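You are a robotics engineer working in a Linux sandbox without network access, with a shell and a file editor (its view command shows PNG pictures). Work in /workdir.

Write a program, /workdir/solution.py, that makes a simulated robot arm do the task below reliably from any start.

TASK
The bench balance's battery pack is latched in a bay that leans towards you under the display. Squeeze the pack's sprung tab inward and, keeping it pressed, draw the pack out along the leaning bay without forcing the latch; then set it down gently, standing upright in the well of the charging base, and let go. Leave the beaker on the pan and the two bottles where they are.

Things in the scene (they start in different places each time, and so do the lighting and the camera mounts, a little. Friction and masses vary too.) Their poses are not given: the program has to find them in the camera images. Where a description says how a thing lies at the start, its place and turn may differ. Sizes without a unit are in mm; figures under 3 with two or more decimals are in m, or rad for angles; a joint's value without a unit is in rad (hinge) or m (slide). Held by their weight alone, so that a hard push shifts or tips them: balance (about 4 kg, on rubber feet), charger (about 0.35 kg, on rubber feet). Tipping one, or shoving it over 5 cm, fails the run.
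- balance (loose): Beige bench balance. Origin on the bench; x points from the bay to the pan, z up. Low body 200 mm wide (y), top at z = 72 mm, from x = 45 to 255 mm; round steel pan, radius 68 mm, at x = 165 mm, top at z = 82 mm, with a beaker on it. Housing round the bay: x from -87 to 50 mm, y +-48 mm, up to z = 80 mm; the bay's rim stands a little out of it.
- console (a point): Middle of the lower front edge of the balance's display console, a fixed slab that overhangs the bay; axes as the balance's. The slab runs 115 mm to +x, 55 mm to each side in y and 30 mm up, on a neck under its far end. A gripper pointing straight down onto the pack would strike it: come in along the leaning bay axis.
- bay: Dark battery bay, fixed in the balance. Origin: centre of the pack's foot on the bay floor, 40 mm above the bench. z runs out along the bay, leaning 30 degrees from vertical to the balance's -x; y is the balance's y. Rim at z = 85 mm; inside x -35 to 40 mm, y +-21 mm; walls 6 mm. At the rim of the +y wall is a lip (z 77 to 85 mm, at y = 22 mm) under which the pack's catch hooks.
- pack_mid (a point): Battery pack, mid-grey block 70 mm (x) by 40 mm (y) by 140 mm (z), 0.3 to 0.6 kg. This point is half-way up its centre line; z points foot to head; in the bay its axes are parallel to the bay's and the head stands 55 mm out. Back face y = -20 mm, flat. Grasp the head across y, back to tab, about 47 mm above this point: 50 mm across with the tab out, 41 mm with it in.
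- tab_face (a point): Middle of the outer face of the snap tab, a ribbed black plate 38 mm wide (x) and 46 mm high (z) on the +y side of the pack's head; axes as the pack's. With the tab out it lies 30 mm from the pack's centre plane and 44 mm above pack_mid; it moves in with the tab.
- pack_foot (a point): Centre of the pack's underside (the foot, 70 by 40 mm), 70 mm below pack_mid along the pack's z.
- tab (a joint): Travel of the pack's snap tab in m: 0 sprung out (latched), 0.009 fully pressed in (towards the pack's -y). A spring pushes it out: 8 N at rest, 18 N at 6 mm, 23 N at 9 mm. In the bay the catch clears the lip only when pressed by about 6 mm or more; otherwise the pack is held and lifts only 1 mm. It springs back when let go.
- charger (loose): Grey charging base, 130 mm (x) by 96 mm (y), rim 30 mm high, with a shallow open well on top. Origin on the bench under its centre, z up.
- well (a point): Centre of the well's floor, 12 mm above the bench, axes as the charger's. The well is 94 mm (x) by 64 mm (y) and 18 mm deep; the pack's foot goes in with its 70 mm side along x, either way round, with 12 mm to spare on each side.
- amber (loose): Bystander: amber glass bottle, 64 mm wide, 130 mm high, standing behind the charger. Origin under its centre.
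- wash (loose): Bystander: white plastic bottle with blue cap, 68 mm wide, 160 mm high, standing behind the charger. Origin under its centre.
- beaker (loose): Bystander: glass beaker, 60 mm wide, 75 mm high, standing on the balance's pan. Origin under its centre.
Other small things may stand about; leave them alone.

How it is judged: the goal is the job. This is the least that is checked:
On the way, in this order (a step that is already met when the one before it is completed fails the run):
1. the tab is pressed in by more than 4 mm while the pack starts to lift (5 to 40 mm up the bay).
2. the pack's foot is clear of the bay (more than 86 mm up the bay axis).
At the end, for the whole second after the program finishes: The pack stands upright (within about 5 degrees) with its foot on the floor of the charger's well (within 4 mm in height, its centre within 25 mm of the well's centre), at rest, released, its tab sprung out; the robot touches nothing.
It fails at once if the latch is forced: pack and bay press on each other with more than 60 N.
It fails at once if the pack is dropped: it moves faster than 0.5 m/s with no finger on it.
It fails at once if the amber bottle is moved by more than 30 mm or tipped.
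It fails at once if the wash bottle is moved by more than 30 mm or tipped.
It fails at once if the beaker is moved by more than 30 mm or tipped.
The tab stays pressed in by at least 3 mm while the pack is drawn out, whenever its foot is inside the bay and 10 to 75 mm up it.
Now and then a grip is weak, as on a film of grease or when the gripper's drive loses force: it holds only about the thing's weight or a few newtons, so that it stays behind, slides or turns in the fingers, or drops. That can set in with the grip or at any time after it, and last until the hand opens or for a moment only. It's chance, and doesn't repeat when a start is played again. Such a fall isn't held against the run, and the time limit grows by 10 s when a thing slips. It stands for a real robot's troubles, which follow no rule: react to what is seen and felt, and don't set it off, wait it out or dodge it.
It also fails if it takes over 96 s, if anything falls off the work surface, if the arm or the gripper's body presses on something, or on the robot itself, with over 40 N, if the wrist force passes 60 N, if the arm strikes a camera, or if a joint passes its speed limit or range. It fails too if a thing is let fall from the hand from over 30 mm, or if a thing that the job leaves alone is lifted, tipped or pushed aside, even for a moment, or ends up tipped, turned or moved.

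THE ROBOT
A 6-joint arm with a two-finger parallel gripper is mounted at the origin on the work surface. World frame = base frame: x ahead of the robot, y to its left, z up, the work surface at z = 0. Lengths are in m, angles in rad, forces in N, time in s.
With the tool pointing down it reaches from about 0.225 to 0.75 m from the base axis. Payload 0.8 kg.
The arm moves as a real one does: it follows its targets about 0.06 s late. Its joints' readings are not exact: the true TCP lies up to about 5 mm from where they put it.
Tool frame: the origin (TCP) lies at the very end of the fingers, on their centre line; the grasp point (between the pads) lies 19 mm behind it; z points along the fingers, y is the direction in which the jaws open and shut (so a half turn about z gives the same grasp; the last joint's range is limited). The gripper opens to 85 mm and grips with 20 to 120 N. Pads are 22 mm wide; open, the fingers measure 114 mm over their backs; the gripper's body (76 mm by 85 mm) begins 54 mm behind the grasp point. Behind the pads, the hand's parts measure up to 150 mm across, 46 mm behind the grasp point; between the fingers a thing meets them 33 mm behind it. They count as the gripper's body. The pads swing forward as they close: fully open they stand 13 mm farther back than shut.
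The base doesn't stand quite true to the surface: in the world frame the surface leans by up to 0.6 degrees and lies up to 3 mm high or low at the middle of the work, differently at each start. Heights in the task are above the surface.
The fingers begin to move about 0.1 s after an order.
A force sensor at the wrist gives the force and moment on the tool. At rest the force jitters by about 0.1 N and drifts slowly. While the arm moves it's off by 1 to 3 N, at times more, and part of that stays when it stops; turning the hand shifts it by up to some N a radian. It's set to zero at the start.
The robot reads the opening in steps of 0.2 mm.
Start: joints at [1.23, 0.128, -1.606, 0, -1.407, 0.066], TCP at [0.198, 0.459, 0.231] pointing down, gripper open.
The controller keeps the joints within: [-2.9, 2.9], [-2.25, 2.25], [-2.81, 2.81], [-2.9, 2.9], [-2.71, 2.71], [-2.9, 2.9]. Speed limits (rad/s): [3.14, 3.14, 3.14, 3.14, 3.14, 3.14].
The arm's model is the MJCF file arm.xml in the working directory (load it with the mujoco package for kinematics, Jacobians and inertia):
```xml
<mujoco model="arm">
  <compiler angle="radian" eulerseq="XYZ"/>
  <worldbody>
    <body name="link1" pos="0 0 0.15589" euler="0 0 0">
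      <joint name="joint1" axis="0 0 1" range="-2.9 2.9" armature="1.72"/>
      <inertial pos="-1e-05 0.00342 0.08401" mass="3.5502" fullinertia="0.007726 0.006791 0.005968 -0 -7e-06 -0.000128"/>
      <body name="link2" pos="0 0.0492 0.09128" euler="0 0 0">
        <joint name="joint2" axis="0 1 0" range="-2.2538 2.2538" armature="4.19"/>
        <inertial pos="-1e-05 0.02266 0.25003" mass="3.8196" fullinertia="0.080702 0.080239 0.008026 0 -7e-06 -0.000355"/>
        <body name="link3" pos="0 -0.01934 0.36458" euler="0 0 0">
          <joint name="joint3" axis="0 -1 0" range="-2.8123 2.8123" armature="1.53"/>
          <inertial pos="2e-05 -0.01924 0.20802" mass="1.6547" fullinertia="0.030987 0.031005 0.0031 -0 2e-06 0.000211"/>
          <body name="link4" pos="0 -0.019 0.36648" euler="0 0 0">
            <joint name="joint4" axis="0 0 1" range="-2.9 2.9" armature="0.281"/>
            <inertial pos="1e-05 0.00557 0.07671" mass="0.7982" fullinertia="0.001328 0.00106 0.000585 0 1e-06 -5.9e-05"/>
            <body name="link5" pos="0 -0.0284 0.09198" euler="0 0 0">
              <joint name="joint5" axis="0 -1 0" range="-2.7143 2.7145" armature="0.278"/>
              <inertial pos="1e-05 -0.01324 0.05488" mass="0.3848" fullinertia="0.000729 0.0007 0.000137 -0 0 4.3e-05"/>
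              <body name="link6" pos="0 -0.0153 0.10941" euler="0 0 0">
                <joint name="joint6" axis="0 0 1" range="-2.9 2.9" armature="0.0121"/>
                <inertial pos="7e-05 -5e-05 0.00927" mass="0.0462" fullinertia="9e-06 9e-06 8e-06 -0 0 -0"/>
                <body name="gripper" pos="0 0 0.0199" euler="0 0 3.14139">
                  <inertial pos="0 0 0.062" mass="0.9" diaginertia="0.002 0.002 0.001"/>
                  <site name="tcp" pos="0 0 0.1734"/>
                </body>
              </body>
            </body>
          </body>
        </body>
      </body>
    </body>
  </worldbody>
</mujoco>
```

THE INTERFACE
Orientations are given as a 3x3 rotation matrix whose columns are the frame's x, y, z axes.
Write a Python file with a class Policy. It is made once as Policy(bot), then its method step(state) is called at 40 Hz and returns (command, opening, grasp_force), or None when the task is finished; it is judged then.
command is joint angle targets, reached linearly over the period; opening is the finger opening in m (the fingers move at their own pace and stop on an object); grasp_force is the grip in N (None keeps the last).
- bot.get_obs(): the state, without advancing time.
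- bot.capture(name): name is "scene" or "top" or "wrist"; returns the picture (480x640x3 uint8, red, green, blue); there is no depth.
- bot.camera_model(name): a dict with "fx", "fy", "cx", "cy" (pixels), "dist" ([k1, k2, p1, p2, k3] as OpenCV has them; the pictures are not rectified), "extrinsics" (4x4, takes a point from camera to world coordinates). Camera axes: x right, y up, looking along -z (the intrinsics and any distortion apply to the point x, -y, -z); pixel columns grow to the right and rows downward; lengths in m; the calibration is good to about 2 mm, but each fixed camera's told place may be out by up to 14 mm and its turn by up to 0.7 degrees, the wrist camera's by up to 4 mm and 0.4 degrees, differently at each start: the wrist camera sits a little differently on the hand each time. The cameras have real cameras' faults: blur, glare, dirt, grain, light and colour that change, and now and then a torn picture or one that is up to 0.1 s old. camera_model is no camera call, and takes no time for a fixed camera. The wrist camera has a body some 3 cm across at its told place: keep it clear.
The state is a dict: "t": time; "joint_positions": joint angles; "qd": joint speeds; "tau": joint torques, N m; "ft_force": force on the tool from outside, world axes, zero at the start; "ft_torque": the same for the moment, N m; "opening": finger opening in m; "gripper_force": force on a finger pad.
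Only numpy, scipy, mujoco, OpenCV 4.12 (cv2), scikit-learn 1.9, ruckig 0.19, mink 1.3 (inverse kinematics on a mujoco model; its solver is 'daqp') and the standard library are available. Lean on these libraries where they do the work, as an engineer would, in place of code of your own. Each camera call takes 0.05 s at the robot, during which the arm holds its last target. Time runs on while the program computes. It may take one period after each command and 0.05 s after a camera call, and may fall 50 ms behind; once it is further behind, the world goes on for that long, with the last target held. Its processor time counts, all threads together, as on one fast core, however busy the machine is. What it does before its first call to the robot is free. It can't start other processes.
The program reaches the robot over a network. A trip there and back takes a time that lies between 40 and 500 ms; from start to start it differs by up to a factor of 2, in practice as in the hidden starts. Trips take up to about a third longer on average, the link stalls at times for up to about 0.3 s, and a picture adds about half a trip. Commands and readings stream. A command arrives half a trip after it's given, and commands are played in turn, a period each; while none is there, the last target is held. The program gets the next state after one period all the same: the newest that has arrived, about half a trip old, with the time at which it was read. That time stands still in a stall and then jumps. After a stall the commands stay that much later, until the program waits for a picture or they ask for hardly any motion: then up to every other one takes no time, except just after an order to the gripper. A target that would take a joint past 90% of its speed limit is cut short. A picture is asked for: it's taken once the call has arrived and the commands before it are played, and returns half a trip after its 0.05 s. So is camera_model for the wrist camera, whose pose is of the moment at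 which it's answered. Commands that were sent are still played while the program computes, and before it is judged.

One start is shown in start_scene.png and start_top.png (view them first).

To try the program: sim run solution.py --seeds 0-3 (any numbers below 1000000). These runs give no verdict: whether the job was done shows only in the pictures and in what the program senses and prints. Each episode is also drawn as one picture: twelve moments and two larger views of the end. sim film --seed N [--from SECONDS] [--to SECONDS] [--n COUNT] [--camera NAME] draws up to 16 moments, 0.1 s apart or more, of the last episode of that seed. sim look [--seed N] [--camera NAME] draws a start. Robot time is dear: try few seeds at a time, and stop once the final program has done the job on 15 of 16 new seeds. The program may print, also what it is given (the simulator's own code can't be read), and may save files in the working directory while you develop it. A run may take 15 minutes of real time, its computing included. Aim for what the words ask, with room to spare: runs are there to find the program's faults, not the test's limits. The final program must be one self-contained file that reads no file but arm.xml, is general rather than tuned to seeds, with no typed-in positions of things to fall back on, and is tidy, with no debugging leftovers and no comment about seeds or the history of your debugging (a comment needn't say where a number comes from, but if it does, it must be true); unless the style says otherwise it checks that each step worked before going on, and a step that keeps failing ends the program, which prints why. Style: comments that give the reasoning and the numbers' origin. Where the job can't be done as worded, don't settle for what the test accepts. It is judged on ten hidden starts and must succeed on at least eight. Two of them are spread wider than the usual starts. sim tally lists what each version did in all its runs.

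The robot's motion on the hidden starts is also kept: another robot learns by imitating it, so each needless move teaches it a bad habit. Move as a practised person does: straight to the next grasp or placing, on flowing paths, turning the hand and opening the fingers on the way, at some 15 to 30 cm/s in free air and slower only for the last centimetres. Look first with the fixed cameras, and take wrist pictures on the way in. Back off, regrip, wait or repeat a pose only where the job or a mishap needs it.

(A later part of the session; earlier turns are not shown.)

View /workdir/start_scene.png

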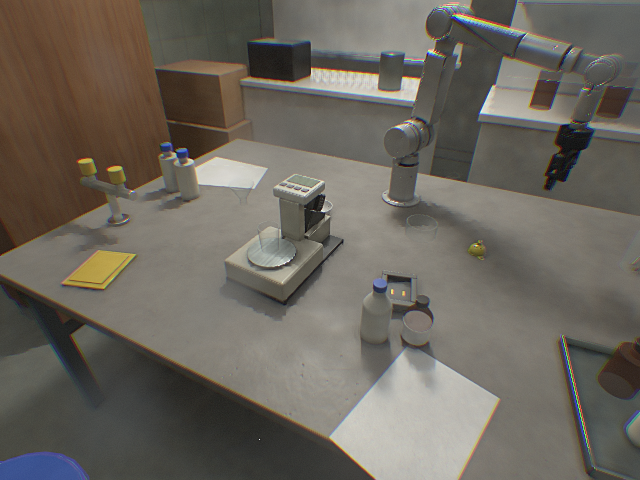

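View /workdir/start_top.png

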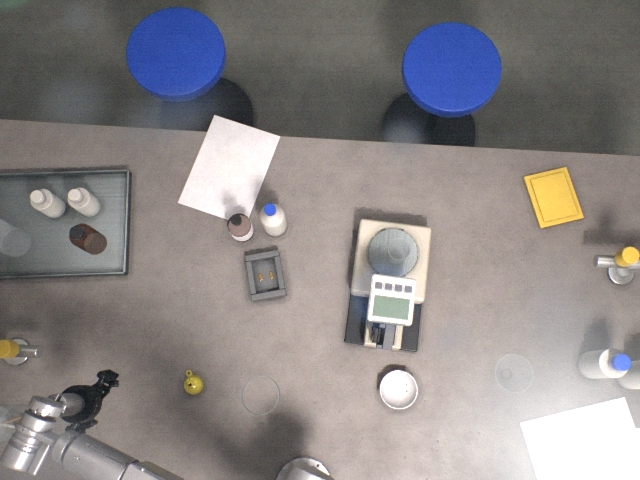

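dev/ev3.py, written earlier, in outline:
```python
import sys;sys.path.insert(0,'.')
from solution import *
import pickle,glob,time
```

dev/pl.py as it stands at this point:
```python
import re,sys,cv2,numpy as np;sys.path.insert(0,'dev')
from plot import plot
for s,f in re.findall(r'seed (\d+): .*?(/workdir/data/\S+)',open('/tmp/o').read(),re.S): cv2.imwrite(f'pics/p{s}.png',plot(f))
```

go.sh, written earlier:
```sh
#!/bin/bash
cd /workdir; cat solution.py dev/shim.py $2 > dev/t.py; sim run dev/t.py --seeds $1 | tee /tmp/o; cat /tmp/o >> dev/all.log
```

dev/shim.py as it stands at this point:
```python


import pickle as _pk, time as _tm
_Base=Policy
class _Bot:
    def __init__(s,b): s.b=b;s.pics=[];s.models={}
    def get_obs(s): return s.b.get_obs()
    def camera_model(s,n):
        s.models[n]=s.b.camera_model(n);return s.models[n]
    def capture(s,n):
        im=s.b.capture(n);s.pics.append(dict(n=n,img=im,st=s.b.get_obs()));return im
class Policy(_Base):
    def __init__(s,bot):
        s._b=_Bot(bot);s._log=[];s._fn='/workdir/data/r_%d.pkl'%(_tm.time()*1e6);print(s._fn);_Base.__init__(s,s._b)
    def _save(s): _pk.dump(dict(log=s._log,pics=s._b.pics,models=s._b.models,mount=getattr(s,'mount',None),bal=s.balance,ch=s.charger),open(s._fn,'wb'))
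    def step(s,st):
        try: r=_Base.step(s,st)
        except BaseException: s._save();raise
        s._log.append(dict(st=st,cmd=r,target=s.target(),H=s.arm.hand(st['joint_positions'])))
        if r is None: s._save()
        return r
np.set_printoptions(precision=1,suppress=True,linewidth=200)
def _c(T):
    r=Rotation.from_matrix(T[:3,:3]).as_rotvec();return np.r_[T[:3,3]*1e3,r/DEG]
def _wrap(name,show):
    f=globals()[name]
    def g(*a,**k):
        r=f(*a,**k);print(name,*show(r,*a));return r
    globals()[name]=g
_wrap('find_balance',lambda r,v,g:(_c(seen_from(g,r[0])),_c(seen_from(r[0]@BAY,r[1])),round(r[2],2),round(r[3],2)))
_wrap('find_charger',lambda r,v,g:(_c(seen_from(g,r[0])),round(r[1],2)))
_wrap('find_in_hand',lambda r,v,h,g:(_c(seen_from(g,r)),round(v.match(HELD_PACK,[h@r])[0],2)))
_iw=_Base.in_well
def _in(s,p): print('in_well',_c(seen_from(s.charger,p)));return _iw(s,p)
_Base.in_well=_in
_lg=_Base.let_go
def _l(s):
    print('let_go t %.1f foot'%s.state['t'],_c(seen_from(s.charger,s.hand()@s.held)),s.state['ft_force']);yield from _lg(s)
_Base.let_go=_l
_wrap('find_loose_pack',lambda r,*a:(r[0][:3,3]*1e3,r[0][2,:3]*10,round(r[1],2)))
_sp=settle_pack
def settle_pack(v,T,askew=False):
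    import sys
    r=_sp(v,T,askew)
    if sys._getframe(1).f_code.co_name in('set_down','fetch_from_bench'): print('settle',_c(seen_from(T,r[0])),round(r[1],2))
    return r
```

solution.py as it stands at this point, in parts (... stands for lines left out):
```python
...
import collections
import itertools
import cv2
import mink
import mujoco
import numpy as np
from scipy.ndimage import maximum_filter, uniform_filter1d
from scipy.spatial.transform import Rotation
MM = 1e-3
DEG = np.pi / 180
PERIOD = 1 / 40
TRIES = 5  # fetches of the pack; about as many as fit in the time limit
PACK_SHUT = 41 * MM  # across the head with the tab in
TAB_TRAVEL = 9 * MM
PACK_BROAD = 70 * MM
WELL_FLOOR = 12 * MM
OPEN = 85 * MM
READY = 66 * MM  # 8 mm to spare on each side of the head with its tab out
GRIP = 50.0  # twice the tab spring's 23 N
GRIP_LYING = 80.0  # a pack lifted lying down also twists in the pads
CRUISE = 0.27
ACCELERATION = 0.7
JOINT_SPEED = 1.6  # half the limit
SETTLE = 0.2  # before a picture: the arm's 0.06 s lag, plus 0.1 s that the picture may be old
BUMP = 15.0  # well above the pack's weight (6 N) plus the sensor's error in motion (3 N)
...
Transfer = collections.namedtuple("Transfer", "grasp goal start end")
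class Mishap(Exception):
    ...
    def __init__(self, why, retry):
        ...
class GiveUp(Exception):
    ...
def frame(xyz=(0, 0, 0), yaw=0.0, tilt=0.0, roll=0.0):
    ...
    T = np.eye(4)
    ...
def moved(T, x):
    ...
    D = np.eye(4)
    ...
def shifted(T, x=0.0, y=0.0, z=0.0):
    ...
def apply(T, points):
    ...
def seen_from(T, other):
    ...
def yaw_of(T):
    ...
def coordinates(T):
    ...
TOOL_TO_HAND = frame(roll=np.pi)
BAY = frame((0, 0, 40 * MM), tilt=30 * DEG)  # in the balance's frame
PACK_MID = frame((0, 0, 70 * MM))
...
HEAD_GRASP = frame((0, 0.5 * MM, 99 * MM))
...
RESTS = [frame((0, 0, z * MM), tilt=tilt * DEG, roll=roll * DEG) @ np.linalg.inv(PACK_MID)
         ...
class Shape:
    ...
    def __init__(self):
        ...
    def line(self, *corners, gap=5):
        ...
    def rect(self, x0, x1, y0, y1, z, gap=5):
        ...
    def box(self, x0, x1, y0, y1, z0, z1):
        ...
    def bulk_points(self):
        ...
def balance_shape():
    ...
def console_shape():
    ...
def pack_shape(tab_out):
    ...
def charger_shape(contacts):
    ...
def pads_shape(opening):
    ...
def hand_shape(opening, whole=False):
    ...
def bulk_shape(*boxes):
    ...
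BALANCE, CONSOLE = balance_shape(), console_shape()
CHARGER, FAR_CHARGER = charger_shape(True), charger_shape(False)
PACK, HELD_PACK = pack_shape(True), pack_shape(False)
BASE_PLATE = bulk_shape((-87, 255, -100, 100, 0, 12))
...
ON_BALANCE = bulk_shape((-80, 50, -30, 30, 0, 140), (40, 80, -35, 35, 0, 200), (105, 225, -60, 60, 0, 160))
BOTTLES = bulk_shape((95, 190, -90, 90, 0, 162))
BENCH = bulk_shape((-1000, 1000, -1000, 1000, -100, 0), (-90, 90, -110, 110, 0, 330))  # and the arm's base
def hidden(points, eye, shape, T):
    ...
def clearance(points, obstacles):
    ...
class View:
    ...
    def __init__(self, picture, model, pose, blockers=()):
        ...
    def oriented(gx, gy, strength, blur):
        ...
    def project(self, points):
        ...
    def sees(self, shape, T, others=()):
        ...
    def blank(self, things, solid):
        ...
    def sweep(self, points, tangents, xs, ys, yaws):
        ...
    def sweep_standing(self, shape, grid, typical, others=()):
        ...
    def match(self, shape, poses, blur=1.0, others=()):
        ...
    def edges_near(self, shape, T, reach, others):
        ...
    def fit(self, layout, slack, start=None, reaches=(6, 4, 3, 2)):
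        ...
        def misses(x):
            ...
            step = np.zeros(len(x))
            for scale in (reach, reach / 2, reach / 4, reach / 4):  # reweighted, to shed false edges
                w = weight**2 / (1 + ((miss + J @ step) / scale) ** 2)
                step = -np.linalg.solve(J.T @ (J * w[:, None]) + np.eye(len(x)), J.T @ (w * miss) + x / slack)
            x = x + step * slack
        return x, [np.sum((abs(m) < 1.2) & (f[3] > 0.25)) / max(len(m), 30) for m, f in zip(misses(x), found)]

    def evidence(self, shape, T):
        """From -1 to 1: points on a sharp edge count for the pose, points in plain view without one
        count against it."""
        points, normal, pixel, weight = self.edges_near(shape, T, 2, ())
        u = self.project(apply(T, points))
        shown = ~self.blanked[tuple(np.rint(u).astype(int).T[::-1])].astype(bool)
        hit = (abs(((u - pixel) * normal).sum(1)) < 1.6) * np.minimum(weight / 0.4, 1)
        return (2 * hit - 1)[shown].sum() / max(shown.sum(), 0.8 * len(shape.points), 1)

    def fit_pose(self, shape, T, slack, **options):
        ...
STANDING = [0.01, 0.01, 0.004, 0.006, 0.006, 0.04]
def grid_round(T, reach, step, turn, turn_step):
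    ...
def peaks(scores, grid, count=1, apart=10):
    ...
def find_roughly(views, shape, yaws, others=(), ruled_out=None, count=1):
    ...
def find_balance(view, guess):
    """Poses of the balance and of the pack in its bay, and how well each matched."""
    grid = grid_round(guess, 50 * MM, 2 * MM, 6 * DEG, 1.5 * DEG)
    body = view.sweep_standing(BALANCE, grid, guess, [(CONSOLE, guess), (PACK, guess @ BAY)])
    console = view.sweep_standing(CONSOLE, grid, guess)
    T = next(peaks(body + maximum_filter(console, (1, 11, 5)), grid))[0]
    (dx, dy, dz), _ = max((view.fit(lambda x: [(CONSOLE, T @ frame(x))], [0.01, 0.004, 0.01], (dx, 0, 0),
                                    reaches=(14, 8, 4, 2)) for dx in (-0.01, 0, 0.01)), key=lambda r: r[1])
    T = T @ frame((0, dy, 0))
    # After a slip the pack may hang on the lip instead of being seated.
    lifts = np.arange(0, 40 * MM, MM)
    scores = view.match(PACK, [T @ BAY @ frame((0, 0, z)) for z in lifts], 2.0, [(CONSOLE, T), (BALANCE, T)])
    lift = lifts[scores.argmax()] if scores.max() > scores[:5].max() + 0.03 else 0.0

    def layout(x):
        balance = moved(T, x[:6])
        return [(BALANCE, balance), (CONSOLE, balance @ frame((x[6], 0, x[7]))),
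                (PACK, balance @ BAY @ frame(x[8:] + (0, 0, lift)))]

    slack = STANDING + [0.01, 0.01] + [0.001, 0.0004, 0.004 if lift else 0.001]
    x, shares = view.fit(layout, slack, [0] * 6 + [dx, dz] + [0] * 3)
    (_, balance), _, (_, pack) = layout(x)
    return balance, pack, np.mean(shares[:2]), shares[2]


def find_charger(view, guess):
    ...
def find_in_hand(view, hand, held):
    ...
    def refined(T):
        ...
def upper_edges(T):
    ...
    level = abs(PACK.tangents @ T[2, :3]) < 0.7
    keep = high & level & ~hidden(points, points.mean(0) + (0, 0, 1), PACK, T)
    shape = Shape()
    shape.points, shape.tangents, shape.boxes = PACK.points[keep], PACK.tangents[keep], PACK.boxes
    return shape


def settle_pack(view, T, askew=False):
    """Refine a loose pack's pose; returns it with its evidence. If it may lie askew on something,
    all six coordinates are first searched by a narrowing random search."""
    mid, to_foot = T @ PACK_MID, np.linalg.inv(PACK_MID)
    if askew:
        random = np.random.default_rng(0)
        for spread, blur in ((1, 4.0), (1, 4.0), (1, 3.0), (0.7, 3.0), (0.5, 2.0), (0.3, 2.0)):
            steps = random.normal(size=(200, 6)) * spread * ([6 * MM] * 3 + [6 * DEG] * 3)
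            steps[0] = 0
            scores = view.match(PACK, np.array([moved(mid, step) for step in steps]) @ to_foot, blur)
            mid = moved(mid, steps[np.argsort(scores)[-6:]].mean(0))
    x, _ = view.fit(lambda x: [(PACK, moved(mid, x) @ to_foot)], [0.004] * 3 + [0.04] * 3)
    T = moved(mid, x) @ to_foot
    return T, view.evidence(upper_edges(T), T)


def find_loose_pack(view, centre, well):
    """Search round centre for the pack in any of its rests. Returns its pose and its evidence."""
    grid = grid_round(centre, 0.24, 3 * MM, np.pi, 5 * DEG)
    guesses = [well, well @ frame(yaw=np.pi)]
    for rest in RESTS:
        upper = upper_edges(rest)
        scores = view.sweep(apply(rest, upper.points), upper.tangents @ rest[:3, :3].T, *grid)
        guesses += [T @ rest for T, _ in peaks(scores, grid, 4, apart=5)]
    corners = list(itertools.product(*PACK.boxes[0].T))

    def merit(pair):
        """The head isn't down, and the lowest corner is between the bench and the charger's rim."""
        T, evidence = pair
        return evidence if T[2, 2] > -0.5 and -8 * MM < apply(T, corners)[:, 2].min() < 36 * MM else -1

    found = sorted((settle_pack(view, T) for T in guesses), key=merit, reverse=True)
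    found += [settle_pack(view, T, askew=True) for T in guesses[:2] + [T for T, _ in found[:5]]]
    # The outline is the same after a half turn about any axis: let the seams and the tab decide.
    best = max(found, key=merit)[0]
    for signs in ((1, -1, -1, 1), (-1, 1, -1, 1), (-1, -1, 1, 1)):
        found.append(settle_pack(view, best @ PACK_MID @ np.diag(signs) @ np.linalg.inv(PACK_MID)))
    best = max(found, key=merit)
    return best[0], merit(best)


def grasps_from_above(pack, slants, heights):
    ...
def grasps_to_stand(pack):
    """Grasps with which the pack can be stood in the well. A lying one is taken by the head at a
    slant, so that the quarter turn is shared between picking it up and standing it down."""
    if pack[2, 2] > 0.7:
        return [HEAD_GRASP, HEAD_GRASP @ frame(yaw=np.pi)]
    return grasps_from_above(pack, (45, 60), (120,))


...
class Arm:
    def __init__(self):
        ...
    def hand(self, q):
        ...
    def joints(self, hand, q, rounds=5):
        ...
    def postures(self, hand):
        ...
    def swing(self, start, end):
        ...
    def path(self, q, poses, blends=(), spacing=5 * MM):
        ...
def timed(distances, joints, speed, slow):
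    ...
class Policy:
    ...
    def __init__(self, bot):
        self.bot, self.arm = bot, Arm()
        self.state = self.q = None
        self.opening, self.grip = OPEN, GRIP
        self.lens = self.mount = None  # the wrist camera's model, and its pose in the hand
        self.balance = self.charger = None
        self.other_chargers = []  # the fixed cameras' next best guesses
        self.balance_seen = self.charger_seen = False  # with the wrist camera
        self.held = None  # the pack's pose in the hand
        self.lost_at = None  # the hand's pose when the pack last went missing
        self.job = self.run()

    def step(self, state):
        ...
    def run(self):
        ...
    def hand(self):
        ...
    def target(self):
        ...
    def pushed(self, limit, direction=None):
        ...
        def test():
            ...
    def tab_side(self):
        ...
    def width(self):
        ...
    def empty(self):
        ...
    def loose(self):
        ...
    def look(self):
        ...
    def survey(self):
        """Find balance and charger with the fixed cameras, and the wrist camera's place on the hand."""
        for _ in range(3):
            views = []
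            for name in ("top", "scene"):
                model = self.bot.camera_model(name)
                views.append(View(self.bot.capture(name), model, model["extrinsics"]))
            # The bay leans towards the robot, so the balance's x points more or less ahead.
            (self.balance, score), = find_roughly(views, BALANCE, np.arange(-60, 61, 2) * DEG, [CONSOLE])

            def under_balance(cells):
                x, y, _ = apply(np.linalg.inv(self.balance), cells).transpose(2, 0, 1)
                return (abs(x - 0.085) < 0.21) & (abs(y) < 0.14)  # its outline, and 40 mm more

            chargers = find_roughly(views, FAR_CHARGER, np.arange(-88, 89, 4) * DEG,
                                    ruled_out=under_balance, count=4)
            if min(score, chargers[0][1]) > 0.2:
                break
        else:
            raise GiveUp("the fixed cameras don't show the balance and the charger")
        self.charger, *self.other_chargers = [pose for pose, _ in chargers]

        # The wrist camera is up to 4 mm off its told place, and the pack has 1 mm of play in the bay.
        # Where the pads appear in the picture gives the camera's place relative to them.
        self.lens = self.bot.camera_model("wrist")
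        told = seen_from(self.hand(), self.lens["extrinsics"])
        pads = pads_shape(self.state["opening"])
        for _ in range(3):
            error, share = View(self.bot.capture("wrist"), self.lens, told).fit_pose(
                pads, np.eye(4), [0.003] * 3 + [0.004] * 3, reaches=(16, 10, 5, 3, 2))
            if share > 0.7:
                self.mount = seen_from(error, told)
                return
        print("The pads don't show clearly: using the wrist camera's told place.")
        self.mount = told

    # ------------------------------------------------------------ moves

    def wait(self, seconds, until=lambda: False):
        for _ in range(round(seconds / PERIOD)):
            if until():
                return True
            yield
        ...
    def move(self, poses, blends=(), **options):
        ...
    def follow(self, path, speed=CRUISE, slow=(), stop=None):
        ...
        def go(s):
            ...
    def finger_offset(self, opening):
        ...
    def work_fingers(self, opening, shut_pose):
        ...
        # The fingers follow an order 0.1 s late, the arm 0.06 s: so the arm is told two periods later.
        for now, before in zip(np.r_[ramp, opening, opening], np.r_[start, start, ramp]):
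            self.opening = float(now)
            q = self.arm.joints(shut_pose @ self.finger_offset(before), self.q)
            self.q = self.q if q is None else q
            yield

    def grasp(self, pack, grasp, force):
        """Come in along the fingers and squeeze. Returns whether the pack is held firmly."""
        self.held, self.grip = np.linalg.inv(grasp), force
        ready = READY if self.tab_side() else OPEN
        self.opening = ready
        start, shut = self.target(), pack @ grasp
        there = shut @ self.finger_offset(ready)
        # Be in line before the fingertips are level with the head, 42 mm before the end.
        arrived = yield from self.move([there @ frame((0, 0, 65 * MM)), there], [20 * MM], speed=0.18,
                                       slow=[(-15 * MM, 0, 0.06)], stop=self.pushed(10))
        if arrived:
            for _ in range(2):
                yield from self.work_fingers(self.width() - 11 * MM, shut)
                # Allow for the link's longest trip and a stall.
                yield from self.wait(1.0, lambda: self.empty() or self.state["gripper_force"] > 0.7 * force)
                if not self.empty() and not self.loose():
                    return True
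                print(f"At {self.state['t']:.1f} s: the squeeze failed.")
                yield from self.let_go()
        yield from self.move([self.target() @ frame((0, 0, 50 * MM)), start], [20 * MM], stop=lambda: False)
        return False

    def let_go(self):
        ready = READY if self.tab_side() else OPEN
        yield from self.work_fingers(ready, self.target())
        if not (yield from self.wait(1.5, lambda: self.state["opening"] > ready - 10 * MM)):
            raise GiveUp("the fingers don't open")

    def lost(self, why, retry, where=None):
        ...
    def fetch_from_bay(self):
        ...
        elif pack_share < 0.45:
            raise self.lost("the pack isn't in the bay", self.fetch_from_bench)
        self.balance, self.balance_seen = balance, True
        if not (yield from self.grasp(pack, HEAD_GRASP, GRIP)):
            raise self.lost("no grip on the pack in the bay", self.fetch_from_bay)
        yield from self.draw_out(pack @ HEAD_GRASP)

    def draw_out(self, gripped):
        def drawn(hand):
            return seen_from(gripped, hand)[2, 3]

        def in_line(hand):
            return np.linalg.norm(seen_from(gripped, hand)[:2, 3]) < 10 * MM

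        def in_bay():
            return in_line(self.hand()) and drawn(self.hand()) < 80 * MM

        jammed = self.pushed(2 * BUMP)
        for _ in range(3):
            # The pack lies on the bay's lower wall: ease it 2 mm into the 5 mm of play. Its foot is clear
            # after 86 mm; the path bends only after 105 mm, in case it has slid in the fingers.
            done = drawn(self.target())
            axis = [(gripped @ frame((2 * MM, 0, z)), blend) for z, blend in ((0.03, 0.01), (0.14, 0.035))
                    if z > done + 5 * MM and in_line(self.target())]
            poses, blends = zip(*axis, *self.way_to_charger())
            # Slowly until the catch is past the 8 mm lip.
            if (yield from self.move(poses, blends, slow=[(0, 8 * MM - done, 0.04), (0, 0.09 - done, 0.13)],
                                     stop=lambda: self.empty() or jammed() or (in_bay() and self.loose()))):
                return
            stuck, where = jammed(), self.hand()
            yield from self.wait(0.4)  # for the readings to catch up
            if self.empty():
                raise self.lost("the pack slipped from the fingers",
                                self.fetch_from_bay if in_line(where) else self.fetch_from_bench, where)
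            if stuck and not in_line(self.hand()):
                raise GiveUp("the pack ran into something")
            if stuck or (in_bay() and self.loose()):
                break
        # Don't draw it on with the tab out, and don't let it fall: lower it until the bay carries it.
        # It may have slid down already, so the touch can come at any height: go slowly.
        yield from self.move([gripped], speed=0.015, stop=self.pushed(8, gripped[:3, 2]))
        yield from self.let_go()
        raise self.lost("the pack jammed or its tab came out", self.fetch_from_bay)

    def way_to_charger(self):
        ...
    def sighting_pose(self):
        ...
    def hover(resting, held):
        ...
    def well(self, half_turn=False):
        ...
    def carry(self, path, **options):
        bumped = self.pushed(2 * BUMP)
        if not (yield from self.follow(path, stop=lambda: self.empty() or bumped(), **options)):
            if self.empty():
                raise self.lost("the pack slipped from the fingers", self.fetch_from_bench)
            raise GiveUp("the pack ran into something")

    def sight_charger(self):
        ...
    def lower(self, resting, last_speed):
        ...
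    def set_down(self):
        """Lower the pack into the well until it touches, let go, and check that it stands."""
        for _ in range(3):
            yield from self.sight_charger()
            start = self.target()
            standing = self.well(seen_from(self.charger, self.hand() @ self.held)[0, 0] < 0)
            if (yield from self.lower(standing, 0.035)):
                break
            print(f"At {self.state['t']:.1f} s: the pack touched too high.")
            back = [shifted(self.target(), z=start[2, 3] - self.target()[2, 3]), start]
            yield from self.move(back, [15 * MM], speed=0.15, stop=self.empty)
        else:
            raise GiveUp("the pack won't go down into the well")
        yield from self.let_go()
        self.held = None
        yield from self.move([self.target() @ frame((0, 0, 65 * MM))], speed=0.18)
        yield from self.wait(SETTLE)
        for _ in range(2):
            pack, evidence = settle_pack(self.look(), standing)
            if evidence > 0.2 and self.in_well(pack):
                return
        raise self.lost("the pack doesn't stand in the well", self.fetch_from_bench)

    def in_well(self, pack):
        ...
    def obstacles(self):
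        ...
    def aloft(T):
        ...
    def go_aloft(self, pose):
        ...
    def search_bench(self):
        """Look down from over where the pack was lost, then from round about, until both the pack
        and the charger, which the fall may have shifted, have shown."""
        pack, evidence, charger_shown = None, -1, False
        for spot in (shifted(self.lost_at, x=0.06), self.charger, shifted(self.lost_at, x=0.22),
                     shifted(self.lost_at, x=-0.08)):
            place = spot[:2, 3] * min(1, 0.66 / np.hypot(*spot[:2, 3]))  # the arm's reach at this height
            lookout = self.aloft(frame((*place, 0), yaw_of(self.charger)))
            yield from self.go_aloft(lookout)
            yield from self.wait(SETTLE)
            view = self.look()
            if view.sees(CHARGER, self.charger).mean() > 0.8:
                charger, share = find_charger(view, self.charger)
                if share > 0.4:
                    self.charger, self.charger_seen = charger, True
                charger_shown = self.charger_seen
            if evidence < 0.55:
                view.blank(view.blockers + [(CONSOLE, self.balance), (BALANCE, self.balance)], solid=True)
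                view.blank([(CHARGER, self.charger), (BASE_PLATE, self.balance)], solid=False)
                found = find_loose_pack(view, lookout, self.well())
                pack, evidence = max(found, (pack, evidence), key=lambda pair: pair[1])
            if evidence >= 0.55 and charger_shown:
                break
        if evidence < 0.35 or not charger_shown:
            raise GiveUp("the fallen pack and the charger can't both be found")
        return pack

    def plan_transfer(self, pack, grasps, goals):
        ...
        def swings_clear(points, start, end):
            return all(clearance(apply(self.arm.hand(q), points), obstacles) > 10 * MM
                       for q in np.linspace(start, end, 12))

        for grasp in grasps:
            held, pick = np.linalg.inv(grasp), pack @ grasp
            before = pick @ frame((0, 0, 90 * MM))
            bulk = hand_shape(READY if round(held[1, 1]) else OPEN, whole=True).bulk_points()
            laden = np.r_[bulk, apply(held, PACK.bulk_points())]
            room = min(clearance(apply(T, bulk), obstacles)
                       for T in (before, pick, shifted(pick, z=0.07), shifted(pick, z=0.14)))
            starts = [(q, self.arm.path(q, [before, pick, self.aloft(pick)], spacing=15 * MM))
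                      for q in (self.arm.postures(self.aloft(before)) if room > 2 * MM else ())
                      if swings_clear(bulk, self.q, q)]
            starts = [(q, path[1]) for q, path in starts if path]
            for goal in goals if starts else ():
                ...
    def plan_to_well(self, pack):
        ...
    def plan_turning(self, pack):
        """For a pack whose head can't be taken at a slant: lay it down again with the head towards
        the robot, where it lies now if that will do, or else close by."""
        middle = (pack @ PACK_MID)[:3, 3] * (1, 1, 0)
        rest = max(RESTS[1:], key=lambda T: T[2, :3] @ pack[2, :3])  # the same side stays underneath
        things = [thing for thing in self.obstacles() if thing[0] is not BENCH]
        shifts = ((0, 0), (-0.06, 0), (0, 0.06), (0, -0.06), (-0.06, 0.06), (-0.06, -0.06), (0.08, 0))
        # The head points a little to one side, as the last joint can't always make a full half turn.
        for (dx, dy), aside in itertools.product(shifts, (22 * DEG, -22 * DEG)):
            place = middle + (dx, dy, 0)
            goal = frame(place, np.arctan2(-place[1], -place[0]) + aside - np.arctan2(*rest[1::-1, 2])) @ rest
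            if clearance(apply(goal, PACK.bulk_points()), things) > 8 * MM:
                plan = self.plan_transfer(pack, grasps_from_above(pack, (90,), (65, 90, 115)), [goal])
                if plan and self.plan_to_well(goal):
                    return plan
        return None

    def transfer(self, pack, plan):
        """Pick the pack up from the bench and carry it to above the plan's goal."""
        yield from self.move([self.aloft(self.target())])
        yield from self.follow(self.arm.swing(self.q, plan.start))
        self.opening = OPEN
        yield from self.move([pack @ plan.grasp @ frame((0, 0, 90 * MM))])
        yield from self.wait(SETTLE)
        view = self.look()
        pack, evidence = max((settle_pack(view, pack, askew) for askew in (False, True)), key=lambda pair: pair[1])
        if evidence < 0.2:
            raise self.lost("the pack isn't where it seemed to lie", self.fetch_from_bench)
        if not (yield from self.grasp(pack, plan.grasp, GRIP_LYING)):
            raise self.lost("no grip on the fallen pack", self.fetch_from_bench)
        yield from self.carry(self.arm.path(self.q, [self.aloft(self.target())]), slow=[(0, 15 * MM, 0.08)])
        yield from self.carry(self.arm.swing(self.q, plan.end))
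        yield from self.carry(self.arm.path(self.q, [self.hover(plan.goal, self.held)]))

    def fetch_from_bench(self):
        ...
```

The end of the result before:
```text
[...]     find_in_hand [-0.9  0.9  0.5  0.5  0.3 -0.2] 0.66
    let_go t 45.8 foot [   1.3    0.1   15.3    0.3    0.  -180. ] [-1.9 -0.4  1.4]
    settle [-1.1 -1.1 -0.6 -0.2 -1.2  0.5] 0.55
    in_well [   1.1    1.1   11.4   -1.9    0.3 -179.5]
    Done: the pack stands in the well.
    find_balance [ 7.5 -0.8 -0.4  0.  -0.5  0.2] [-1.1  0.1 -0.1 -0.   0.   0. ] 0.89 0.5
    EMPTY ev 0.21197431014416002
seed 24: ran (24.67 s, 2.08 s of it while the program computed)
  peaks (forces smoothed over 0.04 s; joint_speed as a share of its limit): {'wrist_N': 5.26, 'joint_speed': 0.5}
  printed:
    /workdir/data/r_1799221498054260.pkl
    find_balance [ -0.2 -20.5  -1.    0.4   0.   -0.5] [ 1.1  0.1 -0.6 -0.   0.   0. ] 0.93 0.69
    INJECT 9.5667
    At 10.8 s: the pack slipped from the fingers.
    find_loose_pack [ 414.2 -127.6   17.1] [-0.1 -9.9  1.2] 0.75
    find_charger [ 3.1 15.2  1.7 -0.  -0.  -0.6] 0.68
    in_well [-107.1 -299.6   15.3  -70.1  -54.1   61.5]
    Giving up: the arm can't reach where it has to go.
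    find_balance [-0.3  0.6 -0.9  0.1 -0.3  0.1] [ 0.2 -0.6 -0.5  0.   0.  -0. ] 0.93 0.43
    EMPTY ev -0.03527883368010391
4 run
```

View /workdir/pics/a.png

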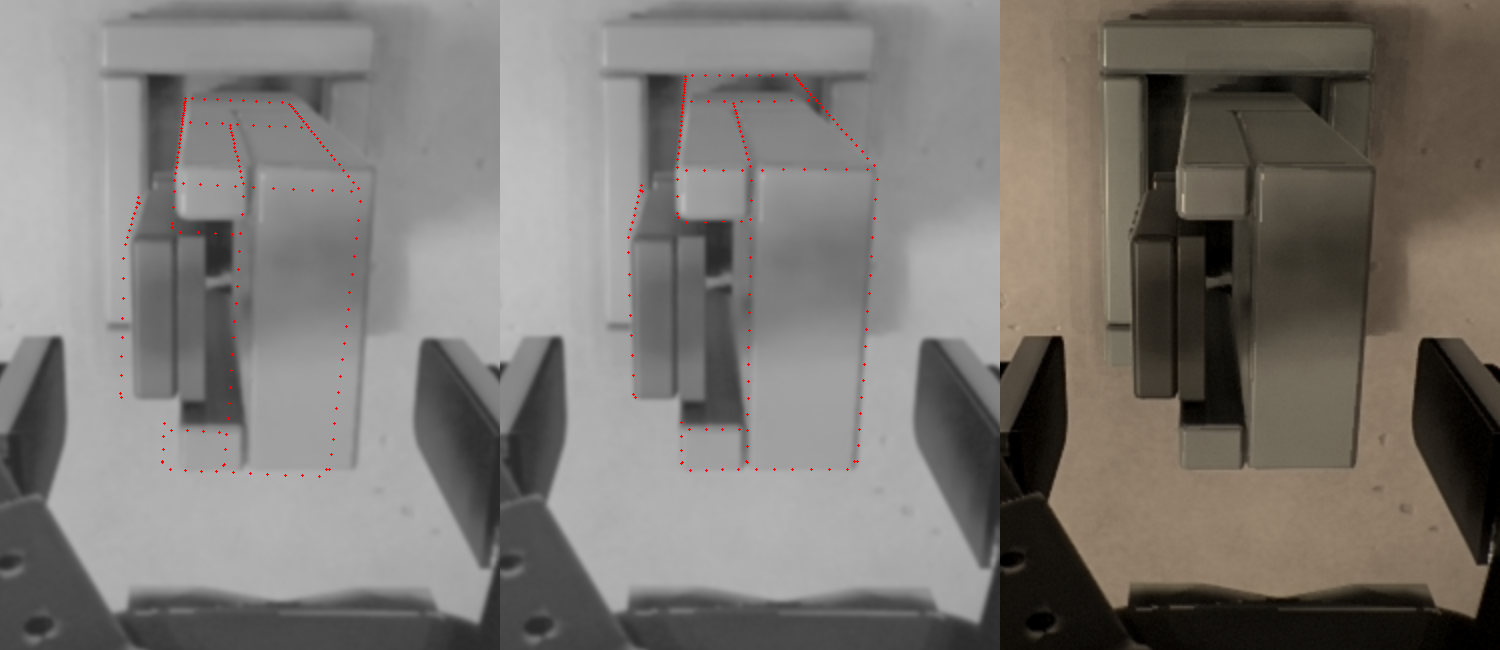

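```bash
cd /workdir; cat > dev/ev9.py <<'E'
import sys;sys.path.insert(0,'.');sys.path.insert(0,'dev')
from ev3 import *
d=pickle.load(open('data/r_1799221498054260.pkl','rb'))
for l in d['log'][400::20]: print(round(l['st']['t'],1),l['cmd'] and l['cmd'][0],coordinates(l['target']))
pack,P.balance,P.charger,_=load('1799221498054260:4');P.q=d['pics'][5]['st']['joint_positions'];p=P.plan_to_well(pack) or P.plan_turning(pack);print(pack,p)
pack,P.balance,P.charger,P.q=load('1799221498172802:7');print(pack,P.balance[:2,3],P.charger[:2,3])
E
python dev/ev9.py
```

```text
14.0 [-0.19  0.2  -1.35 -0.   -1.59  0.09] [ 0.52 -0.13  0.31 -0.28  0.   -0.  ]
14.5 [ 0.05  0.27 -1.27 -0.   -1.6   0.33] [ 0.56 -0.    0.31 -0.28  0.   -0.  ]
15.0 [ 0.23  0.41 -1.1  -0.   -1.64  0.52] [ 0.59  0.11  0.31 -0.28  0.   -0.  ]
16.0 [ 0.24  0.42 -1.08  0.   -1.64  0.53] [ 0.6   0.11  0.31 -0.28  0.    0.  ]
16.5 [ 0.24  0.28 -1.21 -0.03 -1.62  0.56] [ 0.56  0.09  0.34 -0.32  0.05 -0.01]
17.0 [ 0.24 -0.09 -1.55 -0.12 -1.57  0.63] [ 0.46  0.04  0.37 -0.39  0.16 -0.03]
17.5 [ 0.24 -0.47 -1.9  -0.21 -1.51  0.7 ] [ 0.36 -0.01  0.36 -0.47  0.29 -0.02]
18.0 [ 0.24 -0.8  -2.2  -0.28 -1.46  0.77] [ 0.29 -0.05  0.31 -0.54  0.4  -0.01]
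18.5 [ 0.24 -0.83 -2.28 -0.29 -1.41  0.78] [ 0.29 -0.05  0.28 -0.54  0.4  -0.01]
19.0 [ 0.23 -0.84 -2.57 -0.31 -1.14  0.87] [ 0.29 -0.05  0.15 -0.54  0.4  -0.01]
19.5 [ 0.23 -0.78 -2.67 -0.34 -0.99  0.92] [ 0.29 -0.05  0.1  -0.54  0.4  -0.01]
20.5 [ 0.23 -0.82 -2.61 -0.32 -1.08  0.89] [ 0.29 -0.05  0.13 -0.54  0.4  -0.01]
21.0 [-0.05 -0.81 -2.38 -0.18 -1.18  0.44] [ 0.3  -0.1   0.23 -0.45  0.42 -0.  ]
21.5 [-0.56 -0.53 -2.18  0.16 -1.05 -0.36] [ 0.34 -0.21  0.25 -0.26  0.47  0.  ]
22.0 [-0.86 -0.15 -1.84  0.42 -1.12 -0.94] [ 0.39 -0.33  0.27 -0.04  0.51  0.01]
22.5 [-0.84  0.01 -1.81  0.46 -1.02 -1.02] [ 0.43 -0.35  0.22 -0.    0.52  0.01]
[[ 0.52 -0.11 -0.85  0.41]
 [ 0.86  0.05  0.51 -0.13]
 [-0.01 -0.99  0.12  0.02]
 [ 0.    0.    0.    1.  ]] Transfer(grasp=array([[-0.  ,  1.  , -0.  ,  0.  ],
       [-0.5 , -0.  , -0.87,  0.01],
       [-0.87, -0.  ,  0.5 ,  0.11],
       [ 0.  ,  0.  ,  0.  ,  1.  ]]), goal=array([[ 0.96,  0.29, -0.  ,  0.6 ],
       [-0.29,  0.96,  0.  ,  0.13],
       [ 0.  , -0.  ,  1.  ,  0.01],
       [ 0.  ,  0.  ,  0.  ,  1.  ]]), start=array([ 0.24, -0.82, -2.21, -0.29, -1.46,  0.77]), end=array([-0.19,  0.29, -1.5 ,  1.07, -1.37,  1.43]))
[[ 0.64  0.   -0.77  0.32]
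 [-0.77  0.02 -0.64  0.06]
 [ 0.02  1.    0.02  0.02]
 [ 0.    0.    0.    1.  ]] [0.46 0.2 ] [ 0.64 -0.15]
```

```bash
cd /workdir; python - <<'E'
s=open('solution.py').read()
def rep(a,b):
    global s
    assert s.count(a)==1,a
    s=s.replace(a,b)
def cut(a,b,new):
    global s
    i=s.index(a);j=s.index(b) if b else len(s);s=s[:i]+new+s[j:]
rep('''def settle_pack(view, T, askew=False):
    """Refine a loose pack's pose; returns it with its evidence. If it may lie askew on something,
    all six coordinates are first searched by a narrowing random search."""''','''def settle_pack(view, T, askew=0.0):
    """Refine a loose pack's pose; returns it with its evidence. If it may be askew, by about that
    angle and some 6 mm, all six coordinates first go through a narrowing random search."""''')
rep("[6 * DEG] * 3)","[askew] * 3)")
rep("settle_pack(view, T, askew=True)","settle_pack(view, T, 6 * DEG)")
rep('''        view = self.look()
        pack, evidence = max((settle_pack(view, pack, askew) for askew in (False, True)), key=lambda pair: pair[1])
''','''        view = self.look()
        pack, evidence = max((settle_pack(view, pack, askew * DEG) for askew in (0, 1, 5)), key=lambda pair: pair[1])
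''')
rep('''            pack, evidence = settle_pack(self.look(), standing)
            if evidence > 0.2 and self.in_well(pack):
                return
''','''            view = self.look()
            for askew in (0, 0.3 * DEG, 2 * DEG):
                pack, evidence = settle_pack(view, standing, askew)
                if evidence > 0.25 and self.in_well(pack):
                    return
''')
rep('''    """Poses of the balance and of the pack in its bay, and how well each matched."""''','''    """The balance's pose and its share of matched edges; the pack's pose in the bay and its evidence."""''')
rep('''    (_, balance), _, (_, pack) = layout(x)
    return balance, pack, np.mean(shares[:2]), shares[2]''','''    (_, balance), console, (_, pack) = layout(x)
    return balance, np.mean(shares[:2]), pack, view.evidence(upper_edges(pack), pack, [console])''')
rep("def evidence(self, shape, T):","def evidence(self, shape, T, others=()):")
rep("self.edges_near(shape, T, 2, ())","self.edges_near(shape, T, 2, others)")
cut("        for _ in range(3):\n            balance, pack, balance_share","    def draw_out",'''        for _ in range(3):
            balance, share, pack, evidence = find_balance(self.look(), self.balance)
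            if share > 0.55:
                break
        else:
            raise GiveUp("the wrist camera doesn't show the balance")
        if self.latched_evidence is None:
            self.latched_evidence = evidence
            # The fixed cameras are out by about as much at the charger as they were here.
            self.charger = shifted(self.charger, *(balance - self.balance)[:2, 3])
        elif evidence < 0.4 * self.latched_evidence and self.may_have_fallen:
            raise self.lost("the pack isn't in the bay", self.fetch_from_bench)
        self.balance, self.may_have_fallen = balance, False
        yield from self.grasp(pack, HEAD_GRASP, GRIP, self.fetch_from_bay)
        yield from self.draw_out(pack @ HEAD_GRASP)

''')
rep("        self.balance_seen = self.charger_seen = False  # with the wrist camera\n","""        self.charger_seen = False  # with the wrist camera
        self.latched_evidence = None  # how well the pack showed in the bay, in this light
        self.may_have_fallen = False  # the pack left the fingers where the bay might not catch it
""")
rep('''            if self.empty():
                raise self.lost("the pack slipped from the fingers",
''','''            if self.empty():
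                self.may_have_fallen = drawn(where) > 80 * MM
                raise self.lost("the pack slipped from the fingers",
''')
cut("    def grasp(self","    def let_go",'''    def grasp(self, pack, grasp, force, retry):
        """Come in along the fingers and squeeze. If that gives no firm hold, back out again."""
        self.held, self.grip = np.linalg.inv(grasp), force
        self.opening = READY if self.tab_side() else OPEN
        start, shut = self.target(), pack @ grasp
        there = shut @ self.finger_offset(self.opening)
        why = "the hand met something on its way to the pack"
        # Be in line before the fingertips are level with the head, some 40 mm before the end.
        if (yield from self.move([there @ frame((0, 0, 65 * MM)), there], [20 * MM], speed=0.18,
                                 slow=[(-15 * MM, 0, 0.06)], stop=self.pushed(10))):
            why = "the squeeze stays too weak to hold the pack"
            for _ in range(2):
                yield from self.work_fingers(self.width() - 11 * MM, shut)
                # A second allows for the link's longest trip and a stall.
                yield from self.wait(1.0, lambda: self.empty() or self.state["gripper_force"] > 0.7 * force)
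                missed = self.empty()
                if not missed and not self.loose():
                    return
                yield from self.let_go()
                if missed:
                    why, retry = "there is nothing between the fingers", self.fetch_from_bench
                    break
                print(f"At {self.state['t']:.1f} s: the squeeze is weak; gripping again.")
        yield from self.move([there @ frame((0, 0, 65 * MM)), start], [20 * MM], speed=0.18, stop=lambda: False)
        raise self.lost(why, retry)

''')
rep('''        if not (yield from self.grasp(pack, plan.grasp, GRIP_LYING)):
            raise self.lost("no grip on the fallen pack", self.fetch_from_bench)
''','''        yield from self.grasp(pack, plan.grasp, GRIP_LYING, self.fetch_from_bench)
''')
rep("            starts = [(q, path[1]) for q, path in starts if path]\n","            # Leave the elbow 0.1 rad, as the pick's pose will be corrected from close by.\n            starts = [(q, path[1]) for q, path in starts if path and path[1][:, 2].min() > -2.66]\n")
rep("(-0.06, -0.06), (0.08, 0))","(-0.06, -0.06), (0.09, 0), (0.18, 0))")
rep("grasps_from_above(pack, (45, 60), (120,))","grasps_from_above(pack, (45, 60, 72), (120,))")
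open('solution.py','w').write(s)
s=open('dev/shim.py').read()
s=s.replace("_c(seen_from(r[0]@BAY,r[1])),round(r[2],2)","_c(seen_from(r[0]@BAY,r[2])),round(r[1],2)")
open('dev/shim.py','w').write(s)
E
for m in "stay 15-16" "hover 19-20" "weak 14-14"; do set -- $m; echo "== $1"; dev/go.sh $2 dev/i_$1.py | grep -v drawn; python dev/pl.py; done
```

```text
== stay
seed 15: ran (22.18 s, 0.92 s of it while the program computed)
  peaks (forces smoothed over 0.04 s; joint_speed as a share of its limit): {'wrist_N': 13.96, 'joint_speed': 0.34}
  printed:
    /workdir/data/r_1799221621106218.pkl
    find_balance [ 7.4 -5.5 -0.5  0.5 -0.3 -0.4] [-0.7 -0.   4.9 -0.   0.  -0. ] 0.94 0.71
    INJECT 6.3917
    let_go t 7.4 foot [ 18.5 663.6  45.2  -2.9 -30.2 -13.3] [-5.7  0.8  5.1]
    At 8.2 s: the pack jammed or its tab came out.
    find_balance [-7.7  0.2  2.1  0.1  0.4  0.1] [ 2.1  0.   0.3 -0.   0.   0. ] 0.9 0.48
    find_in_hand [ 0.8  0.3 -2.7 -0.1 -0.2  0.2] 0.57
    find_charger [ -3.7 -15.7  -3.1  -0.   -0.   -0.9] 0.62
    let_go t 18.6 foot [ 0.2 -0.1 11.1 -0.  -0.   0. ] [-0.8  0.8  1. ]
    settle [ 0.7 -2.  -2.6  0.1 -0.1  0.6] 0.6
    in_well [ 0.7 -2.   9.4  0.1 -0.1  0.6]
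    Done: the pack stands in the well.
seed 16: ran (23.09 s, 1.02 s of it while the program computed)
  peaks (forces smoothed over 0.04 s; joint_speed as a share of its limit): {'wrist_N': 27.81, 'joint_speed': 0.32}
  printed:
    /workdir/data/r_1799221621141220.pkl
    find_balance [-1.7 -8.2  4.5 -0.6 -0.1 -0.6] [ 0.1 -0.1  0.6 -0.  -0.  -0. ] 0.9 0.85
    INJECT 8.1667
    let_go t 9.5 foot [-224.7 -580.9   65.6   -5.6  -29.7  -18.6] [-4.5  2.2  8.6]
    At 10.2 s: the pack jammed or its tab came out.
    find_balance [-0.3  0.5  0.5  0.1 -0.1  0.1] [ 0.2  0.1  0.4 -0.   0.  -0. ] 0.98 0.76
    find_in_hand [-0.2  0.7 -0.9 -0.1 -0.  -0. ] 0.63
    find_charger [ 4.8 -1.   2.1 -0.  -0.   1. ] 0.75
    let_go t 19.8 foot [ 0.5 -0.1 12.5 -0.  -0.1 -0. ] [-2.  -0.1  1.9]
    settle [ 1.8 -2.1 -0.7 -0.5 -0.4  0.3] 0.65
    in_well [ 1.8 -2.1 11.3 -0.5 -0.4  0.3]
    Done: the pack stands in the well.
2 run
== hover
seed 19: ran (28.06 s, 2.22 s of it while the program computed)
  peaks (forces smoothed over 0.04 s; joint_speed as a share of its limit): {'wrist_N': 10.43, 'joint_speed': 0.29}
  printed:
    /workdir/data/r_1799221649744319.pkl
    find_balance [  1.2 -14.4   1.    0.2  -0.2  -0.1] [ 0.6 -0.   0.2 -0.  -0.  -0. ] 0.83 0.33
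    find_in_hand [ 0.5  1.4 -4.   0.4 -0.9 -0. ] 0.58
    find_charger [ 3.6  1.5 -2.1  0.  -0.  -0.3] 0.73
    INJECT 10.8583
    At 12.0 s: the pack slipped from the fingers.
    find_charger [ 0.8 -1.2  3.1 -0.   0.  -1. ] 0.68
    find_loose_pack [533.6 341.1  -3.2] [ 0.4  0.2 10. ] 0.58
    in_well [-14.2 -74.2  -4.2   1.5  -2.5   1.5]
    find_in_hand [-0.3 -0.5  0.4 -0.6 -0.2  0.1] 0.54
    find_charger [-0.  -0.6 -3.8  0.   0.   0.4] 0.62
    let_go t 24.6 foot [ 0.1 -0.3 15.8 -0.   0.  -0. ] [-0.9 -0.7  2.5]
    settle [ 3.2  0.3  3.6  0.1 -1.7  0. ] 0.66
    in_well [ 3.2  0.3 15.6  0.1 -1.7  0. ]
    Done: the pack stands in the well.
seed 20: ran (30.41 s, 2.48 s of it while the program computed)
  peaks (forces smoothed over 0.04 s; joint_speed as a share of its limit): {'wrist_N': 15.18, 'joint_speed': 0.52}
  printed:
    /workdir/data/r_1799221649744633.pkl
    find_balance [ 3.7  1.   1.3 -0.5 -0.4  1.3] [-0.1 -0.2  0.3 -0.  -0.   0. ] 0.98 0.75
    find_in_hand [ 0.5  0.6 -0.9 -0.  -0.1  0.2] 0.63
    find_charger [ 1.3  4.9  1.8 -0.1 -0.  -0.3] 0.75
    INJECT 10.8917
    At 12.0 s: the pack slipped from the fingers.
    find_charger [-2.4  0.1 -3.3  0.1 -0.  -0.3] 0.79
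    find_loose_pack [547.4  66.6  18.9] [ 0.1 10.   0. ] 0.79
    in_well [ -25.6 -117.8   20.4   89.6   -4.7   -4.1]
    find_in_hand [-0.8 -2.6  0.5 -1.5  0.1 -0.2] 0.68
    let_go t 27.2 foot [ 0.2 -0.1 14.6 -0.  -0.1 -0. ] [-1.1 -0.1  1.2]
    settle [-0.1 -0.3  1.1 -0.6 -0.1 -0.5] 0.84
    in_well [-0.1 -0.3 13.1 -0.6 -0.1 -0.5]
    Done: the pack stands in the well.
2 run
== weak
seed 14: stopped at 16.02 s: the arm or the gripper's body pressed on something with over 40 N (gripper body on tab_c1) (16.02 s, 0.88 s of it while the program computed)
  peaks (forces smoothed over 0.04 s; joint_speed as a share of its limit): {'wrist_N': 19.98, 'joint_speed': 0.3}
  printed:
    /workdir/data/r_1799221692799779.pkl
    find_balance [ -8.2 -14.8   0.8  -0.4   0.1  -0.1] [1.4 0.3 0.1 0.  0.  0. ] 0.87 0.28
    INJECT 7.7417
    let_go t 12.0 foot [ -32.7 -517.5   57.7    0.8  -29.9    4.2] [-8.2  7.8  6.9]
    At 12.8 s: the pack jammed or its tab came out.
    find_balance [-0.6  0.2 -1.2 -0.  -0.3  0. ] [-0.  -0.1 -0.2 -0.  -0.   0. ] 0.94 -0.06
1 run
Traceback (most recent call last):
  File "/workdir/dev/pl.py", line 3, in <module>
    for s,f in re.findall(r'seed (\d+): .*?(/workdir/data/\S+)',open('/tmp/o').read(),re.S): cv2.imwrite(f'pics/p{s}.png',plot(f))
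                                                                                                                          ~~~~^^^
  File "/workdir/dev/plot.py", line 3, in plot
    d=pickle.load(open(f,'rb'));L=[l for l in d['log'] if t0<=l['st']['t']<=t1 and l['cmd'] is not None];t=np.array([l['st']['t'] for l in L])
                  ~~~~^^^^^^^^
FileNotFoundError: [Errno 2] No such file or directory: '/workdir/data/r_1799221692799779.pkl'
```

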